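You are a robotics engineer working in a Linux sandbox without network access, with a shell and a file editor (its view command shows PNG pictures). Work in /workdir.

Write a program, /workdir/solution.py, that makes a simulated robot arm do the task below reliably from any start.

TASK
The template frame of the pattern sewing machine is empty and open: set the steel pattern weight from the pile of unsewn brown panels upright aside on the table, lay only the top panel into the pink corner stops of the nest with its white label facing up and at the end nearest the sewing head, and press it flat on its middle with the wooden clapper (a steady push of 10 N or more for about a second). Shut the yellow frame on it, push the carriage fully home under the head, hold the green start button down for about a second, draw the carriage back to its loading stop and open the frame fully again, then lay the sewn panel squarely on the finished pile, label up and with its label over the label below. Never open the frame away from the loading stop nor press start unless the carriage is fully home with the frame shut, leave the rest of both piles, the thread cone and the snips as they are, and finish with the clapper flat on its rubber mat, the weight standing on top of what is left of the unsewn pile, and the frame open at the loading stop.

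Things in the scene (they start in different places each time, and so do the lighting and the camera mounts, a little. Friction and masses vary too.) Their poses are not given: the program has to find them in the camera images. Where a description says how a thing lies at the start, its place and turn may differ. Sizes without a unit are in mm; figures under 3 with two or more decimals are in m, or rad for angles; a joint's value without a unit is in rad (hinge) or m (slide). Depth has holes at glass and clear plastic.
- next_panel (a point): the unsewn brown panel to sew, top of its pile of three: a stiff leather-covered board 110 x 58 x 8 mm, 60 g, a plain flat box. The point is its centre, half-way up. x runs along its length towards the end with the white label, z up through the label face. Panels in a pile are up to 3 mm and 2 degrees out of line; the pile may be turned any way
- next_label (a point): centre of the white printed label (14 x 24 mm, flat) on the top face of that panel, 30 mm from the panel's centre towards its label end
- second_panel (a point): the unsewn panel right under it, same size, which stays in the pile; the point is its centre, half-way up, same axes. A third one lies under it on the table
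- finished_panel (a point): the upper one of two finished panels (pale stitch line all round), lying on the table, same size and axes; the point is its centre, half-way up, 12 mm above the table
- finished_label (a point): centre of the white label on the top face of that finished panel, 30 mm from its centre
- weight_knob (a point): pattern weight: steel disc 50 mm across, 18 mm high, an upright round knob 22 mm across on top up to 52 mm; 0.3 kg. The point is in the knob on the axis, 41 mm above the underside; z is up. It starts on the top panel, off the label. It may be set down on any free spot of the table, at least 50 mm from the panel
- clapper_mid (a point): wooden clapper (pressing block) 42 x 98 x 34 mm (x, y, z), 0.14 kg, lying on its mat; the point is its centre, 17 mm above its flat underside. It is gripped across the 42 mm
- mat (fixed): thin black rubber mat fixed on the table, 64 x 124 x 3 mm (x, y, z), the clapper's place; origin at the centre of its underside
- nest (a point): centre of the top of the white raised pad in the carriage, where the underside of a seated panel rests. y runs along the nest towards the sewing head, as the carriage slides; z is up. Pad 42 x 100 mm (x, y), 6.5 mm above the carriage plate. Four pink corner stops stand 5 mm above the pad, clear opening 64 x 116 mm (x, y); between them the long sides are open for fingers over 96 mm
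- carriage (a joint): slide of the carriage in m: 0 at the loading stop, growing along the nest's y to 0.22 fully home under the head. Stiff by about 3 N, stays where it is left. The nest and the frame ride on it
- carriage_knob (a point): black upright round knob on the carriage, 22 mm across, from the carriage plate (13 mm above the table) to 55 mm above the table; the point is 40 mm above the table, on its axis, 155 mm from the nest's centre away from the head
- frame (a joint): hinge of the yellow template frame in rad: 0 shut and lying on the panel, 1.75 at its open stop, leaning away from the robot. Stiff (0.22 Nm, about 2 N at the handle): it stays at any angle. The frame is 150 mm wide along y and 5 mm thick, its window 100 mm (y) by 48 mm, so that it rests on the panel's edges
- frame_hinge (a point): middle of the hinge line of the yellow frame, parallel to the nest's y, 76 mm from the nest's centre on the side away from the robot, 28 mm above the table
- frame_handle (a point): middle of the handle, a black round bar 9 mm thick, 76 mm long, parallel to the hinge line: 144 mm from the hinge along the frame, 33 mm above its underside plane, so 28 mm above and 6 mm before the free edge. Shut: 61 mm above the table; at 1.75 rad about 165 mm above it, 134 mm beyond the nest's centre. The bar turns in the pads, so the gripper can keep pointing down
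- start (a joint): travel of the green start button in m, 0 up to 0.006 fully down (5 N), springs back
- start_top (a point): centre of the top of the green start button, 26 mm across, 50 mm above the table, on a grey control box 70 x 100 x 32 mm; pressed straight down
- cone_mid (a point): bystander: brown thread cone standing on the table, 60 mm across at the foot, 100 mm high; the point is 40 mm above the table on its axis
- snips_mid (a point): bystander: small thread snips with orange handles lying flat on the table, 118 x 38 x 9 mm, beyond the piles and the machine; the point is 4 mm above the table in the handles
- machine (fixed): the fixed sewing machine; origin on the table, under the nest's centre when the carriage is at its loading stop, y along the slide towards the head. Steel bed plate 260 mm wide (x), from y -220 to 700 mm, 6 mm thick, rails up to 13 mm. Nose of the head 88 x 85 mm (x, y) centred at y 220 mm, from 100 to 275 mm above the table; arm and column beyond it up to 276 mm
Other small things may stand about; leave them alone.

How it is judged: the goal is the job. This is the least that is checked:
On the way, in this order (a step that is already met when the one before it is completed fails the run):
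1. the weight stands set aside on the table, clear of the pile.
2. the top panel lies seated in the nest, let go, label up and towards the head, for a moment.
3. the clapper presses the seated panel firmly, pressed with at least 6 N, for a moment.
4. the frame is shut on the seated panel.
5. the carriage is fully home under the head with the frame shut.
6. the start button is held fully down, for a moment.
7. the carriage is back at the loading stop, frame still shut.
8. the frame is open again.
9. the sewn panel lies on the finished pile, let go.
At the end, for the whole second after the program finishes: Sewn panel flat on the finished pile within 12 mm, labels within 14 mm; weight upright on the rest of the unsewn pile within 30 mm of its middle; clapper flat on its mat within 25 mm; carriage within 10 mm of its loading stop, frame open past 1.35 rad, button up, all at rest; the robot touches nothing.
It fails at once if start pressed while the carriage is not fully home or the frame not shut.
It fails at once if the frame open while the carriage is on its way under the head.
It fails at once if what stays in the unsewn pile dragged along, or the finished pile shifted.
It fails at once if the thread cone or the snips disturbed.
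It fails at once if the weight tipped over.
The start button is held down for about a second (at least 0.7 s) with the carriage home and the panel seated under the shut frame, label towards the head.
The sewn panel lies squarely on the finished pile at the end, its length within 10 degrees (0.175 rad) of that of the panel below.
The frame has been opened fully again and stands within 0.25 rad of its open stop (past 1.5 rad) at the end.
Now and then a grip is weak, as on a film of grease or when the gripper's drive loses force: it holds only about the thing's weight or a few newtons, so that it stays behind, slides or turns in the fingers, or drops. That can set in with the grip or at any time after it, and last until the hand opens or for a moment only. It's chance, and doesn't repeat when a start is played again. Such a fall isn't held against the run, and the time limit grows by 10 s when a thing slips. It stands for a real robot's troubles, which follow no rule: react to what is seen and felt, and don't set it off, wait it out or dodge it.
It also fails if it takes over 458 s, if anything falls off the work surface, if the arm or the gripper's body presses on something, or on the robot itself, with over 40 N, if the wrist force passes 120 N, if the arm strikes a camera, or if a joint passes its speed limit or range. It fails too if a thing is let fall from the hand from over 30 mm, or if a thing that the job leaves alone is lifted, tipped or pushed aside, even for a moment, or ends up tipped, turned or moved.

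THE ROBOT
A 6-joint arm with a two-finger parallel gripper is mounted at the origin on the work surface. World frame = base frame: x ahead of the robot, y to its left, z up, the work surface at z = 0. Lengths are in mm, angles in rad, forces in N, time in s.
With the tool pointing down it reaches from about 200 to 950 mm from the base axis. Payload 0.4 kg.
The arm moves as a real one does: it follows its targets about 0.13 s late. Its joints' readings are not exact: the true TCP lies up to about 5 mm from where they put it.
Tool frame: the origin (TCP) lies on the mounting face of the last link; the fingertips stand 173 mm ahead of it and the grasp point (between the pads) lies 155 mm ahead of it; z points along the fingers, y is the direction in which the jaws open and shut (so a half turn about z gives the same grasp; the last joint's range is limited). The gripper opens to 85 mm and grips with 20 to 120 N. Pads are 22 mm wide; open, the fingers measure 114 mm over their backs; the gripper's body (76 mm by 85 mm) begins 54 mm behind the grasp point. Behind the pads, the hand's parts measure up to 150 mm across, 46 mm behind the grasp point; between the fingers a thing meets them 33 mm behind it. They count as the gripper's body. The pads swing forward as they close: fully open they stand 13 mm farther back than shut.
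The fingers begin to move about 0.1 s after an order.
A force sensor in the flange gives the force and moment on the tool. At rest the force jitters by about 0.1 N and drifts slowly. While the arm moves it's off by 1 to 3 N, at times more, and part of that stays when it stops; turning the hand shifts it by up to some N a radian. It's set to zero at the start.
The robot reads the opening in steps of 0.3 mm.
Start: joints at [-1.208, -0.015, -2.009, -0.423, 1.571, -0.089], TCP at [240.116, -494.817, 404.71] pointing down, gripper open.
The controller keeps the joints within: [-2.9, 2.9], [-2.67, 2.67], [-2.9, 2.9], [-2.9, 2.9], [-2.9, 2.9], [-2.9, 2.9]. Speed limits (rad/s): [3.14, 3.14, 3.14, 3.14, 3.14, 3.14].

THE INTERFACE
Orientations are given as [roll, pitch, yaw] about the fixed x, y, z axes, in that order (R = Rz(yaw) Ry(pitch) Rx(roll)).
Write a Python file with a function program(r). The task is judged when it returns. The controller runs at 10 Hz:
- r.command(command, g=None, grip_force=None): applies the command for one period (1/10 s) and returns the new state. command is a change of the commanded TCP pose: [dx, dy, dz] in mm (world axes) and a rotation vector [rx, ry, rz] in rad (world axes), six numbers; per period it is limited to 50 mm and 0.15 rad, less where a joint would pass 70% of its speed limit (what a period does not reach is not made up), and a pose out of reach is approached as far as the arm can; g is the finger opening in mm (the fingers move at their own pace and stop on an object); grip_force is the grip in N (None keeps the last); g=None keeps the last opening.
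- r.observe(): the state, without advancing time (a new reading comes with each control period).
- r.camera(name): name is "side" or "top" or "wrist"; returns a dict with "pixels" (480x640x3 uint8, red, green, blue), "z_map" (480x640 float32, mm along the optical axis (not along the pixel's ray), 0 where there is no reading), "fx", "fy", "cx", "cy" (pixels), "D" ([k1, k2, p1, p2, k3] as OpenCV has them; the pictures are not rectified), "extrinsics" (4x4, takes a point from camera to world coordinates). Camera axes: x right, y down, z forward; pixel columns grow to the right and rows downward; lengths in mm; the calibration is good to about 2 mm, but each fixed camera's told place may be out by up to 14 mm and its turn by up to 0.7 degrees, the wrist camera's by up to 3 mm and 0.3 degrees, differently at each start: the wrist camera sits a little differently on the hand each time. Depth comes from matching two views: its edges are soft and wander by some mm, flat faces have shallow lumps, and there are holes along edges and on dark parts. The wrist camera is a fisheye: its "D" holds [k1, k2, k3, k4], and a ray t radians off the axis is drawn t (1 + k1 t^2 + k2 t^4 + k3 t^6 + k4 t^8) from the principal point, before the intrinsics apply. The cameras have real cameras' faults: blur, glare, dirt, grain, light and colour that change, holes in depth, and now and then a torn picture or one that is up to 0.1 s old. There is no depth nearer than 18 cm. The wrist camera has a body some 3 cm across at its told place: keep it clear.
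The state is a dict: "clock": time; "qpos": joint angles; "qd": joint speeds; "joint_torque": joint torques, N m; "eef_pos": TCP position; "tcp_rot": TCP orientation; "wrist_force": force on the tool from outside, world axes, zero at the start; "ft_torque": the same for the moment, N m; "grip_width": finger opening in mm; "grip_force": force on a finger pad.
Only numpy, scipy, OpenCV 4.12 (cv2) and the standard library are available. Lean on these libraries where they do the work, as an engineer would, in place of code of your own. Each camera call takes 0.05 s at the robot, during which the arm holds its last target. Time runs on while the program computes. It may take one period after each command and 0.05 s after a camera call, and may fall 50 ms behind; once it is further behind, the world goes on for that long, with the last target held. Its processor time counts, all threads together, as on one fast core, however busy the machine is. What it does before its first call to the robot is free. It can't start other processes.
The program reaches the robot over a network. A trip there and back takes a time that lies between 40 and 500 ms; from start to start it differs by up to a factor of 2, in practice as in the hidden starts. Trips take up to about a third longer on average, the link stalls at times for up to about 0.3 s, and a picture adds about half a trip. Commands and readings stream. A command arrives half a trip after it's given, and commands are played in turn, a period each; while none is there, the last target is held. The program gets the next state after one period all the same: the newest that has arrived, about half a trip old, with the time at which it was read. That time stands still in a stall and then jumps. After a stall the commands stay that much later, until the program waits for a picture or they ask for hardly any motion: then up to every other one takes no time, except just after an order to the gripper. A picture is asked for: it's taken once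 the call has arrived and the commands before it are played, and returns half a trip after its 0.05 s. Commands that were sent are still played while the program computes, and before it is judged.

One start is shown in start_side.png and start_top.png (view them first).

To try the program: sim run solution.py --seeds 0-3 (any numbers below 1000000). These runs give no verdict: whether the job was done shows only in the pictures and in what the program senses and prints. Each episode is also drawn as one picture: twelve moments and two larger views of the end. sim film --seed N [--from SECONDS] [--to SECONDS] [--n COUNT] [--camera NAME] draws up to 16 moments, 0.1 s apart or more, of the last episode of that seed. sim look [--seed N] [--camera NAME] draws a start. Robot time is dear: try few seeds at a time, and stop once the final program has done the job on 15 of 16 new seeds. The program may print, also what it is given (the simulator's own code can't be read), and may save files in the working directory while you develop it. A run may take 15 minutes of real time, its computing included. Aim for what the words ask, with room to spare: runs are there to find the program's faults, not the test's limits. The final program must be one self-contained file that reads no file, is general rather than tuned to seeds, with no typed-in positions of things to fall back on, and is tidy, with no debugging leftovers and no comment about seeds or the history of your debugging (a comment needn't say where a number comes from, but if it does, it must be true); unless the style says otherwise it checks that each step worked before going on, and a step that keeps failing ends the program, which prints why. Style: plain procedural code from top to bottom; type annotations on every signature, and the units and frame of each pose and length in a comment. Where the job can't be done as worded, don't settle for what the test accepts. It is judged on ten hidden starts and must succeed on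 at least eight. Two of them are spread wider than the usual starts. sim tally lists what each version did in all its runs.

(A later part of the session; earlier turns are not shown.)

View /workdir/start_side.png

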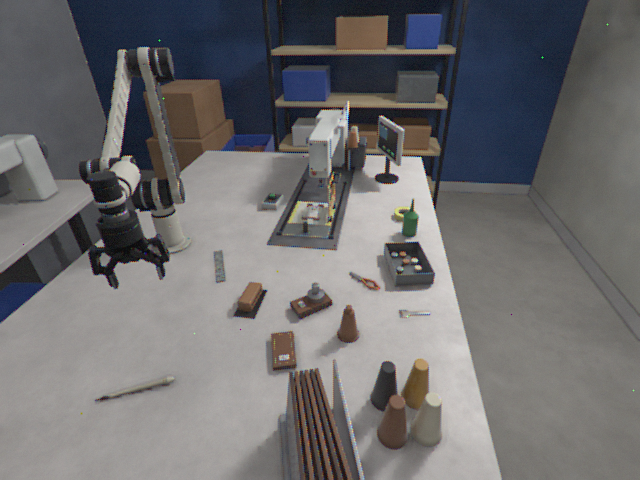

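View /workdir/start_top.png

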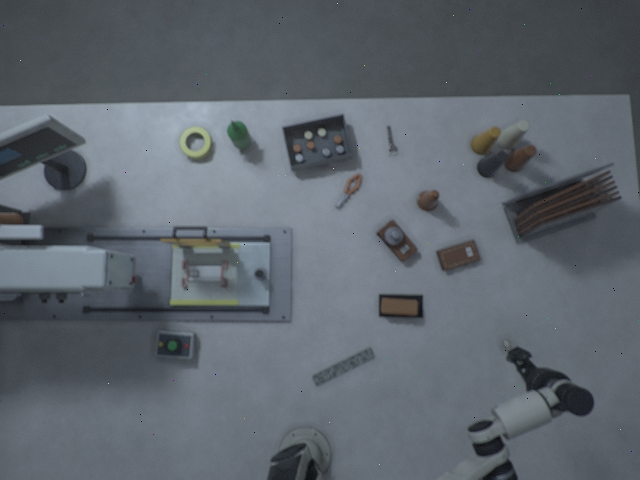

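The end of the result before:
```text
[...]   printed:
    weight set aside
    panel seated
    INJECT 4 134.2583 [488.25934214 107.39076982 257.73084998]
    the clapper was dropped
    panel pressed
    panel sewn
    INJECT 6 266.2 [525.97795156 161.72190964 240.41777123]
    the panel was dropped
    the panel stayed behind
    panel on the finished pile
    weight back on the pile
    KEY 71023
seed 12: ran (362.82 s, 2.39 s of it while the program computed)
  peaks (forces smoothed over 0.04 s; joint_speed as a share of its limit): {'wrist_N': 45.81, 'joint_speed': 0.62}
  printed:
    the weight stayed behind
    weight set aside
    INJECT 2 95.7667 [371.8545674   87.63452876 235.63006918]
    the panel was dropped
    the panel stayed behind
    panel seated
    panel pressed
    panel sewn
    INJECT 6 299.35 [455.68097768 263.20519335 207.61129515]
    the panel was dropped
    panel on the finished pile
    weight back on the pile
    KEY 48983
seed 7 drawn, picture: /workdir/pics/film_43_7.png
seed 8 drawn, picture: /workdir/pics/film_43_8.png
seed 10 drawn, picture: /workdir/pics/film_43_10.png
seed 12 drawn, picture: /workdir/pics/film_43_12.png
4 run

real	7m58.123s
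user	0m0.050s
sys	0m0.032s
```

```bash
cd /workdir; for s in 7 8 10 12; do echo "== $s"; grep -E "take|put_down|lower|fit_held|fit_frame|press_|find_again|slide_carriage" dev/data/run$s.txt | cut -c1-170; done; python3 - <<'E'
import cv2,numpy as np
cv2.imwrite('/workdir/dev/a.png',np.vstack([cv2.imread('/workdir/pics/film_43_%d.png'%s)[675:] for s in(7,8,10,12)]))
E
```

View /workdir/dev/a.png

```text
== 7
  30.5-  37.4 p6 take(weight,[ 641.83 -161.34   73.59    2.6 ],-0.017) -> True dFz3 dF3 w20.9
  39.2-  45.0 p6   lower(weight,49.593) -> 1.990 dFz5 dF8 w20.9
  39.2-  47.6 p7 put_down(weight,[ 603.37 -276.14   49.59    0.  ],15,3.142) -> [ 604.44 -276.03   49.59    0.  ] dFz6 dF8 w42.0
  53.9-  53.9 p9   fit_frame([530.37 231.26  -2.41  -0.06],0,1.750) -> (1.542, 0.387)
  56.3-  56.3 p10   fit_frame([530.34 230.76  -2.41  -0.06],0,1.750) -> (1.510, 0.903)
  58.7-  58.7 p11   fit_frame([530.37 231.26  -2.41  -0.06],1.480,1.630) -> (1.542, 0.387)
  58.7-  72.8 p11     slide_carriage(0.000) -> None dFz13 dF19 w42.0
  87.4-  87.4 p12     fit_frame([528.96 206.43  -2.41  -0.06],0,1.750) -> (1.750, 0.692)
 104.1- 109.8 p14 take(panel,[ 657.41 -170.61   21.46    5.78],-0.504) -> True dFz8 dF10 w56.3
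 115.6- 115.6 p15   fit_held_panel([529.96 207.23  71.     1.52]) -> (1.500, -0.015, 0.866)
 115.8- 119.5 p15   lower(panel,25.142,0.847) -> 0.643 dFz7 dF8 w56.3
 114.4- 122.1 p16 put_down(panel,[529.96 207.23  25.14   1.52],3.600,0.060) -> [528.96 207.03  25.14   1.5 ] dFz9 dF10 w70.0
 126.8- 134.8 p17   take(clapper,[ 475.42 -262.68   34.59    1.31],-1.828) -> True dFz6 dF7 w41.4
 138.9- 145.2 p17   lower(clapper,59.142) -> 0.075 dFz6 dF8 w41.4
 126.8- 150.4 p17 press_panel([ 475.42 -262.68   34.59    1.31],[528.96 207.03  25.14   1.5 ]) -> None dFz13 dF14 w41.4
 154.1- 160.1 p17   lower(clapper,34.593) -> 0.226 dFz8 dF10 w41.4
 154.1- 162.6 p18 put_down(clapper,[ 475.42 -262.68   34.59    1.31],8,0.200) -> [ 475.42 -264.48   34.59    1.3 ] dFz15 dF19 w56.9
 167.0- 167.0 p19 fit_frame([529.96 207.23  -2.36  -0.06],1.700,1.800) -> (1.750, 0.686)
 189.4- 189.4 p20   fit_frame([530.1  209.72  -2.36  -0.06],0,1.750) -> (0.000, 0.736)
 189.4- 206.5 p20 slide_carriage(220.000) -> None dFz22 dF32 w42.0
 206.5- 216.7 p21 press_start([343.37 307.86  47.59   0.  ]) -> None dFz24 dF30 w0.0
 216.7- 231.8 p21 slide_carriage(0.000) -> None dFz8 dF15 w42.0
 251.6- 251.6 p22   fit_frame([529.87 205.59  -2.36  -0.06],0,1.750) -> (1.750, 0.689)
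 254.0- 259.5 p23 take(panel,[530.27 205.19  25.14   1.51],-1.636) -> True dFz6 dF6 w56.3
 266.6- 266.6 p24   fit_held_panel([ 408.24 -411.24   71.      4.58]) -> (0.500, 0.015, 0.839)
 266.8- 270.4 p24   lower(panel,21.593,0.832) -> 0.917 dFz6 dF6 w56.3
 265.5- 272.9 p25 put_down(panel,[ 408.24 -411.24   21.59    4.58],5,0.080) -> [ 407.64 -410.84   21.59    4.59] dFz8 dF9 w70.0
 276.2- 283.2 p26 take(weight,[ 603.89 -275.78   49.59    0.  ],-0.524) -> False dFz4 dF5 w0.0
 286.5- 293.3 p27 take(weight,[ 602.78 -275.33   49.59    0.  ],-0.524) -> True dFz3 dF3 w20.9
 295.4- 301.9 p27   lower(weight,65.465) -> 0.061 dFz6 dF8 w20.9
 295.4- 304.5 p28 put_down(weight,[ 657.41 -170.61   65.46    5.78],10,3.142) -> [ 659.53 -171.64   65.46    5.78] dFz6 dF9 w42.0
== 8
  31.8-  38.8 p6 take(weight,[ 374.52 -348.4    73.55    1.28],-0.819) -> True dFz5 dF5 w20.9
  40.5-  46.9 p6   lower(weight,49.545) -> 0.042 dFz6 dF9 w20.9
  40.5-  49.6 p7 put_down(weight,[ 478.94 -401.6    49.55    0.  ],15,3.142) -> [ 479.42 -402.9    49.55    0.  ] dFz7 dF10 w42.0
  56.9-  56.9 p9   fit_frame([441.72 277.1   -2.45   0.05],0,1.750) -> (1.590, 0.440)
  59.2-  59.2 p10   fit_frame([441.82 275.1   -2.45   0.05],0,1.750) -> (1.530, 1.000)
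  61.5-  61.5 p11   fit_frame([441.72 277.1   -2.45   0.05],1.500,1.650) -> (1.590, 0.440)
  79.3-  84.2 p13 take(panel,[ 369.01 -370.74   21.67    4.43],-1.856) -> True dFz9 dF11 w56.3
  92.1- 105.0 p15 find_again(panel,[362.14 -57.93  13.     6.75]) -> [360.54 -56.33   5.96   6.74] dFz21 dF24 w70.0
 105.0- 111.0 p15 take(panel,[360.54 -56.33   5.96   6.74],0.453) -> True dFz6 dF6 w56.3
 116.0- 116.0 p16   fit_held_panel([442.92 278.5   71.     1.62]) -> (1.250, -0.025, 0.844)
 116.2- 120.2 p16   lower(panel,25.204,1.406) -> 0.360 dFz6 dF6 w56.3
 114.8- 122.7 p17 put_down(panel,[442.92 278.5   25.2    1.62],3.600,0.060) -> [442.12 278.3   25.2    1.6 ] dFz9 dF10 w70.0
 127.5- 135.2 p18   take(clapper,[ 383.4  -208.13   34.55    1.26],-1.880) -> True dFz6 dF10 w41.4
 139.4- 145.4 p18   lower(clapper,59.204) -> -0.093 dFz5 dF7 w41.4
 127.5- 149.9 p18 press_panel([ 383.4  -208.13   34.55    1.26],[442.12 278.3   25.2    1.6 ]) -> None dFz13 dF15 w41.4
 153.5- 159.2 p18   lower(clapper,34.545) -> 0.245 dFz8 dF11 w41.4
 153.5- 161.7 p19 put_down(clapper,[ 383.4  -208.13   34.55    1.26],8,0.200) -> [ 382.6  -209.93   34.55    1.26] dFz23 dF28 w56.9
 166.2- 166.2 p20 fit_frame([442.92 278.5   -2.3    0.05],1.540,1.640) -> (1.578, 0.440)
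 187.0- 187.0 p21   fit_frame([442.92 278.5   -2.3    0.05],0,1.750) -> (0.002, 0.808)
 187.0- 201.5 p21 slide_carriage(220.000) -> None dFz21 dF27 w42.0
 201.5- 211.8 p22 press_start([284.94 340.4   47.55   0.  ]) -> None dFz25 dF34 w0.0
 211.8- 225.6 p22 slide_carriage(0.000) -> None dFz9 dF25 w42.0
 245.6- 245.6 p23   fit_frame([443.42 269.03  -2.3    0.05],0,1.750) -> (1.750, 0.855)
 247.9- 253.4 p24 take(panel,[444.42 269.03  25.2    1.62],-1.521) -> True dFz5 dF5 w56.3
 259.7- 259.7 p25   fit_held_panel([ 514.44 -254.1    71.      3.96]) -> (0.750, 0.015, 0.790)
 259.9- 263.5 p25   lower(panel,21.545,0.836) -> 1.013 dFz6 dF7 w56.3
 258.6- 266.0 p26 put_down(panel,[ 514.44 -254.1    21.55    3.96],5,0.080) -> [ 514.04 -253.7    21.55    3.97] dFz8 dF9 w70.0
 269.0- 275.9 p27 take(weight,[ 478.57 -402.82   49.55    0.  ],-0.524) -> True dFz5 dF5 w20.9
 277.9- 284.4 p27   lower(weight,65.670) -> -0.012 dFz6 dF9 w20.9
 277.9- 286.9 p28 put_down(weight,[ 369.01 -370.74   65.67    4.43],10,3.142) -> [ 370.6  -371.23   65.67    4.43] dFz7 dF11 w42.0
== 10
  31.0-  37.8 p7 take(weight,[ 620.14 -261.19   73.61    1.4 ],-0.169) -> True dFz5 dF5 w20.9
  39.8-  45.9 p7   lower(weight,49.613) -> 0.394 dFz6 dF10 w20.9
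  39.8-  48.5 p8 put_down(weight,[ 410.55 -299.11   49.61    0.  ],15,3.142) -> [ 411.31 -299.03   49.61    0.  ] dFz7 dF12 w42.0
  55.2-  55.2 p10   fit_frame([549.92 204.99  -2.39  -0.07],0,1.750) -> (1.530, 0.434)
  57.5-  57.5 p11   fit_frame([549.81 203.5   -2.39  -0.07],0,1.750) -> (1.494, 1.000)
  59.8-  59.8 p12   fit_frame([549.92 204.99  -2.39  -0.07],1.464,1.614) -> (1.530, 0.425)
  72.2-  72.2 p13     fit_frame([550.02 206.49  -2.39  -0.07],0,1.750) -> (1.750, 0.906)
  89.8-  95.3 p15 take(panel,[ 622.65 -239.82   21.45    1.36],-1.779) -> True dFz8 dF9 w56.3
 100.5- 100.5 p16   fit_held_panel([550.42 207.69  71.     1.5 ]) -> (-0.250, -0.020, 0.817)
 100.7- 104.5 p16   lower(panel,25.084,1.105) -> 0.430 dFz7 dF7 w56.3
  99.3- 107.0 p17 put_down(panel,[550.42 207.69  25.08   1.5 ],3.600,0.060) -> [551.42 207.29  25.08   1.49] dFz8 dF9 w70.0
 110.8- 118.6 p18   take(clapper,[ 485.23 -178.78   34.61    1.29],-1.850) -> True dFz6 dF7 w41.4
 122.2- 128.1 p18   lower(clapper,59.084) -> 0.084 dFz7 dF8 w41.4
 110.8- 132.8 p18 press_panel([ 485.23 -178.78   34.61    1.29],[551.42 207.29  25.08   1.49]) -> None dFz12 dF13 w41.4
 137.4- 150.5 p21 find_again(clapper,[444.78  37.4   39.    -1.65]) -> [413.18  25.8   37.72  -1.83] dFz20 dF21 w56.9
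 150.5- 158.3 p21 take(clapper,[413.18  25.8   37.72  -1.83],1.310) -> True dFz4 dF5 w41.1
 160.5- 166.3 p21   lower(clapper,34.613) -> 0.218 dFz8 dF11 w41.1
 160.5- 168.9 p22 put_down(clapper,[ 485.23 -178.78   34.61    1.29],8,0.200) -> [ 485.23 -175.78   34.61    1.3 ] dFz17 dF21 w56.9
 174.3- 174.3 p23 fit_frame([550.42 207.69  -2.42  -0.07],1.700,1.800) -> (1.750, 0.903)
 195.6- 195.6 p24   fit_frame([550.49 208.69  -2.42  -0.07],0,1.750) -> (0.050, 0.884)
 195.6- 211.8 p24 slide_carriage(220.000) -> None dFz20 dF28 w42.0
 211.8- 222.2 p25 press_start([366.55 306.89  47.61   0.  ]) -> None dFz21 dF25 w0.0
 222.2- 237.4 p25 slide_carriage(0.000) -> None dFz6 dF11 w42.0
 257.0- 257.0 p26   fit_frame([549.98 201.49  -2.42  -0.07],0,1.750) -> (1.750, 0.903)
 259.4- 264.9 p27 take(panel,[551.18 200.49  25.08   1.51],-1.632) -> True dFz4 dF4 w56.3
 272.6- 285.8 p30 find_again(panel,[462.33  60.6   13.     1.51]) -> [437.73  27.4   17.51   1.56] dFz22 dF24 w70.0
 285.8- 291.8 p30 take(panel,[437.73  27.4   17.51   1.56],1.558) -> False dFz22 dF22 w39.6
 297.6- 307.1 p34 find_again(panel,[418.33  26.8   17.51   1.5 ]) -> [418.73  27.6   11.89   1.49] dFz20 dF21 w70.0
 307.1- 314.3 p34 take(panel,[418.73  27.6   11.89   1.49],1.489) -> True dFz35 dF38 w55.4
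 320.2- 320.2 p35   fit_held_panel([ 518.55 -387.11   76.8     4.75]) -> (1.250, -0.060, 0.699)
 320.4- 323.5 p35   lower(panel,21.613,3.373) -> 4.303 dFz8 dF9 w55.4
 319.1- 326.1 p36 put_down(panel,[ 518.55 -387.11   21.61    4.75],5,0.080) -> [ 519.15 -386.11   21.61    4.76] dFz9 dF10 w70.0
 328.4- 335.3 p37 take(weight,[ 411.68 -299.05   49.61    0.  ],-0.524) -> True dFz5 dF5 w20.9
 337.6- 344.3 p37   lower(weight,65.447) -> 0.041 dFz5 dF9 w20.9
 337.6- 346.8 p38 put_down(weight,[ 622.65 -239.82   65.45    1.36],10,3.142) -> [ 623.54 -241.12   65.45    1.36] dFz6 dF10 w42.0
== 12
  30.4-  38.0 p6 take(weight,[ 573.24 -162.55   73.47    0.82],-0.226) -> False dFz2 dF3 w0.0
  41.3-  48.8 p7 take(weight,[ 572.47 -162.64   73.47    0.82],-0.226) -> True dFz3 dF4 w20.9
  50.8-  58.0 p7   lower(weight,49.470) -> 0.062 dFz6 dF8 w20.9
  50.8-  61.0 p8 put_down(weight,[ 636.53 -265.63   49.47    0.  ],15,3.142) -> [ 637.19 -265.99   49.47    0.  ] dFz7 dF9 w42.0
  68.1-  68.1 p10   fit_frame([456.3  280.47  -2.53  -0.07],0,1.750) -> (1.686, 0.607)
  86.3-  92.2 p12 take(panel,[ 562.83 -170.75   21.6     4.02],0.874) -> True dFz9 dF10 w56.3
  99.5- 115.6 p15 find_again(panel,[351.17 115.97  13.     1.5 ]) -> [326.37 117.97  14.8    1.23] dFz29 dF34 w70.0
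 115.6- 121.5 p15 take(panel,[326.37 117.97  14.8    1.23],1.226) -> False dFz38 dF39 w30.7
 129.4- 140.1 p20 find_again(panel,[301.77 125.77  14.8    1.36]) -> [302.57 127.57  10.62   1.38] dFz29 dF31 w70.0
 140.1- 147.6 p20 take(panel,[302.57 127.57  10.62   1.38],1.378) -> True dFz7 dF6 w55.7
 151.9- 151.9 p21   fit_held_panel([457.1  281.87  71.     1.5 ]) -> (0.500, -0.035, 0.823)
 152.1- 155.1 p21   lower(panel,25.204,1.942) -> 3.616 dFz8 dF10 w55.7
 150.6- 157.9 p22 put_down(panel,[457.1  281.87  25.2    1.5 ],3.600,0.060) -> [455.9  281.87  25.2    1.49] dFz10 dF11 w70.0
 163.0- 171.3 p23   take(clapper,[ 331.83 -292.73   34.47    1.29],-1.854) -> True dFz7 dF7 w41.4
 176.0- 182.8 p23   lower(clapper,59.204) -> -0.087 dFz6 dF8 w41.4
 163.0- 187.6 p23 press_panel([ 331.83 -292.73   34.47    1.29],[455.9  281.87  25.2    1.49]) -> None dFz13 dF13 w41.4
 191.9- 198.8 p23   lower(clapper,34.470) -> 0.176 dFz8 dF11 w41.4
 191.9- 201.6 p24 put_down(clapper,[ 331.83 -292.73   34.47    1.29],8,0.200) -> [ 332.03 -294.93   34.47    1.28] dFz23 dF28 w56.9
 206.7- 206.7 p25 fit_frame([457.1  281.87  -2.3   -0.07],1.636,1.736) -> (1.678, 0.601)
 228.7- 228.7 p26   fit_frame([457.07 281.37  -2.3   -0.07],0,1.750) -> (0.000, 0.811)
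 228.7- 243.5 p26 slide_carriage(220.000) -> None dFz28 dF41 w42.0
 243.5- 254.3 p27 press_start([290.53 330.37  47.47   0.  ]) -> None dFz27 dF35 w0.0
 254.3- 268.8 p27 slide_carriage(0.000) -> None dFz7 dF20 w42.0
 290.0- 290.0 p28   fit_frame([455.84 263.59  -2.3   -0.07],0,1.750) -> (1.750, 0.789)
 292.5- 298.6 p29 take(panel,[455.64 263.39  25.2    1.5 ],-1.643) -> True dFz6 dF5 w56.3
 305.7- 320.1 p32 find_again(panel,[445.19 249.01  13.     1.5 ]) -> [431.39 240.61  28.65   1.5 ] dFz16 dF17 w70.0
 320.1- 326.1 p32 take(panel,[431.39 240.61  28.65   1.5 ],-1.642) -> True dFz6 dF6 w56.3
 332.5- 332.5 p33   fit_held_panel([ 428.43 -502.69   71.      2.54]) -> (0.750, 0.050, 0.839)
 332.7- 335.8 p33   lower(panel,21.470,2.786) -> 2.977 dFz5 dF5 w56.3
 331.3- 338.6 p34 put_down(panel,[ 428.43 -502.69   21.47    2.54],5,0.080) -> [ 428.23 -501.49   21.47    2.54] dFz6 dF6 w70.0
 341.2- 348.5 p35 take(weight,[ 636.76 -266.43   49.47    0.  ],-0.524) -> True dFz3 dF3 w20.9
 350.6- 357.8 p35   lower(weight,65.600) -> 0.077 dFz6 dF8 w20.9
 350.6- 360.6 p36 put_down(weight,[ 562.83 -170.75   65.6     4.02],10,3.142) -> [ 564.45 -171.66   65.6     4.02] dFz7 dF10 w42.0
```

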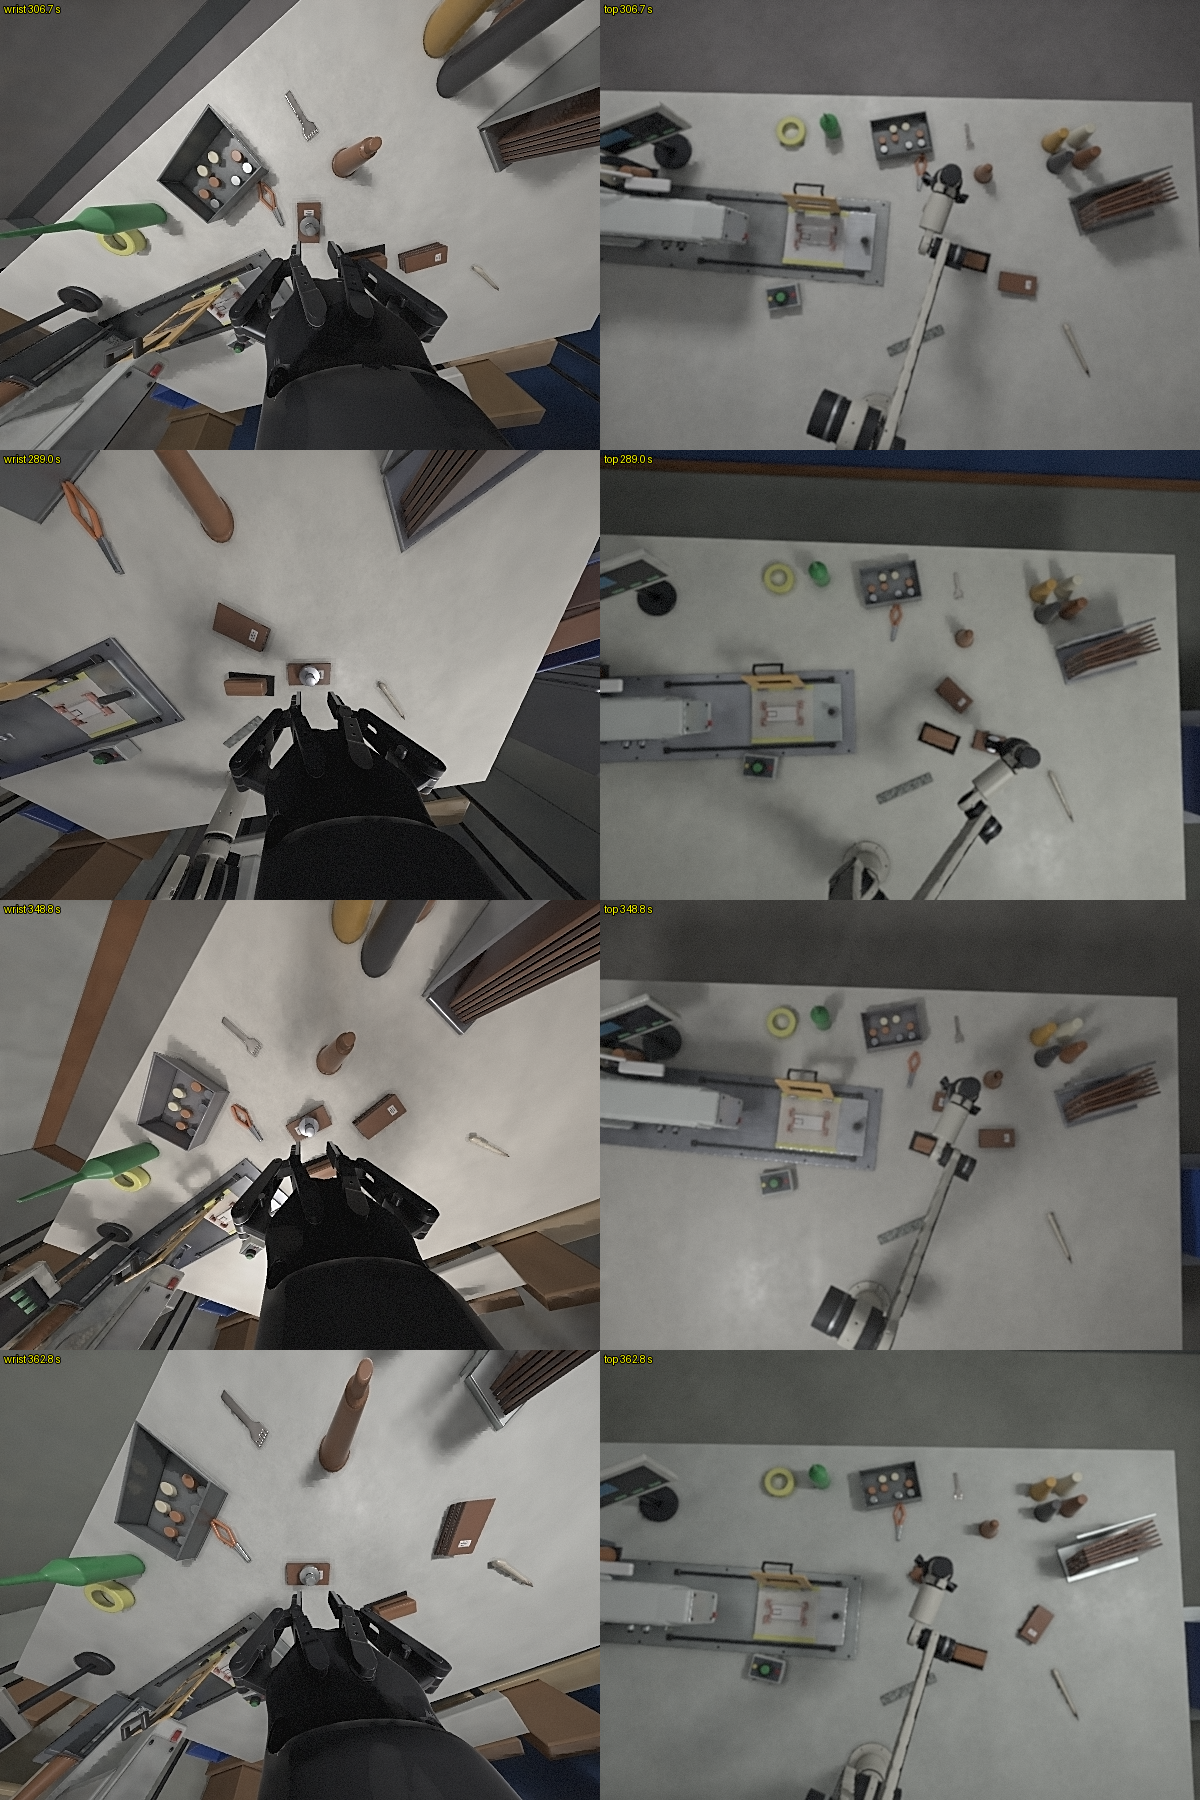

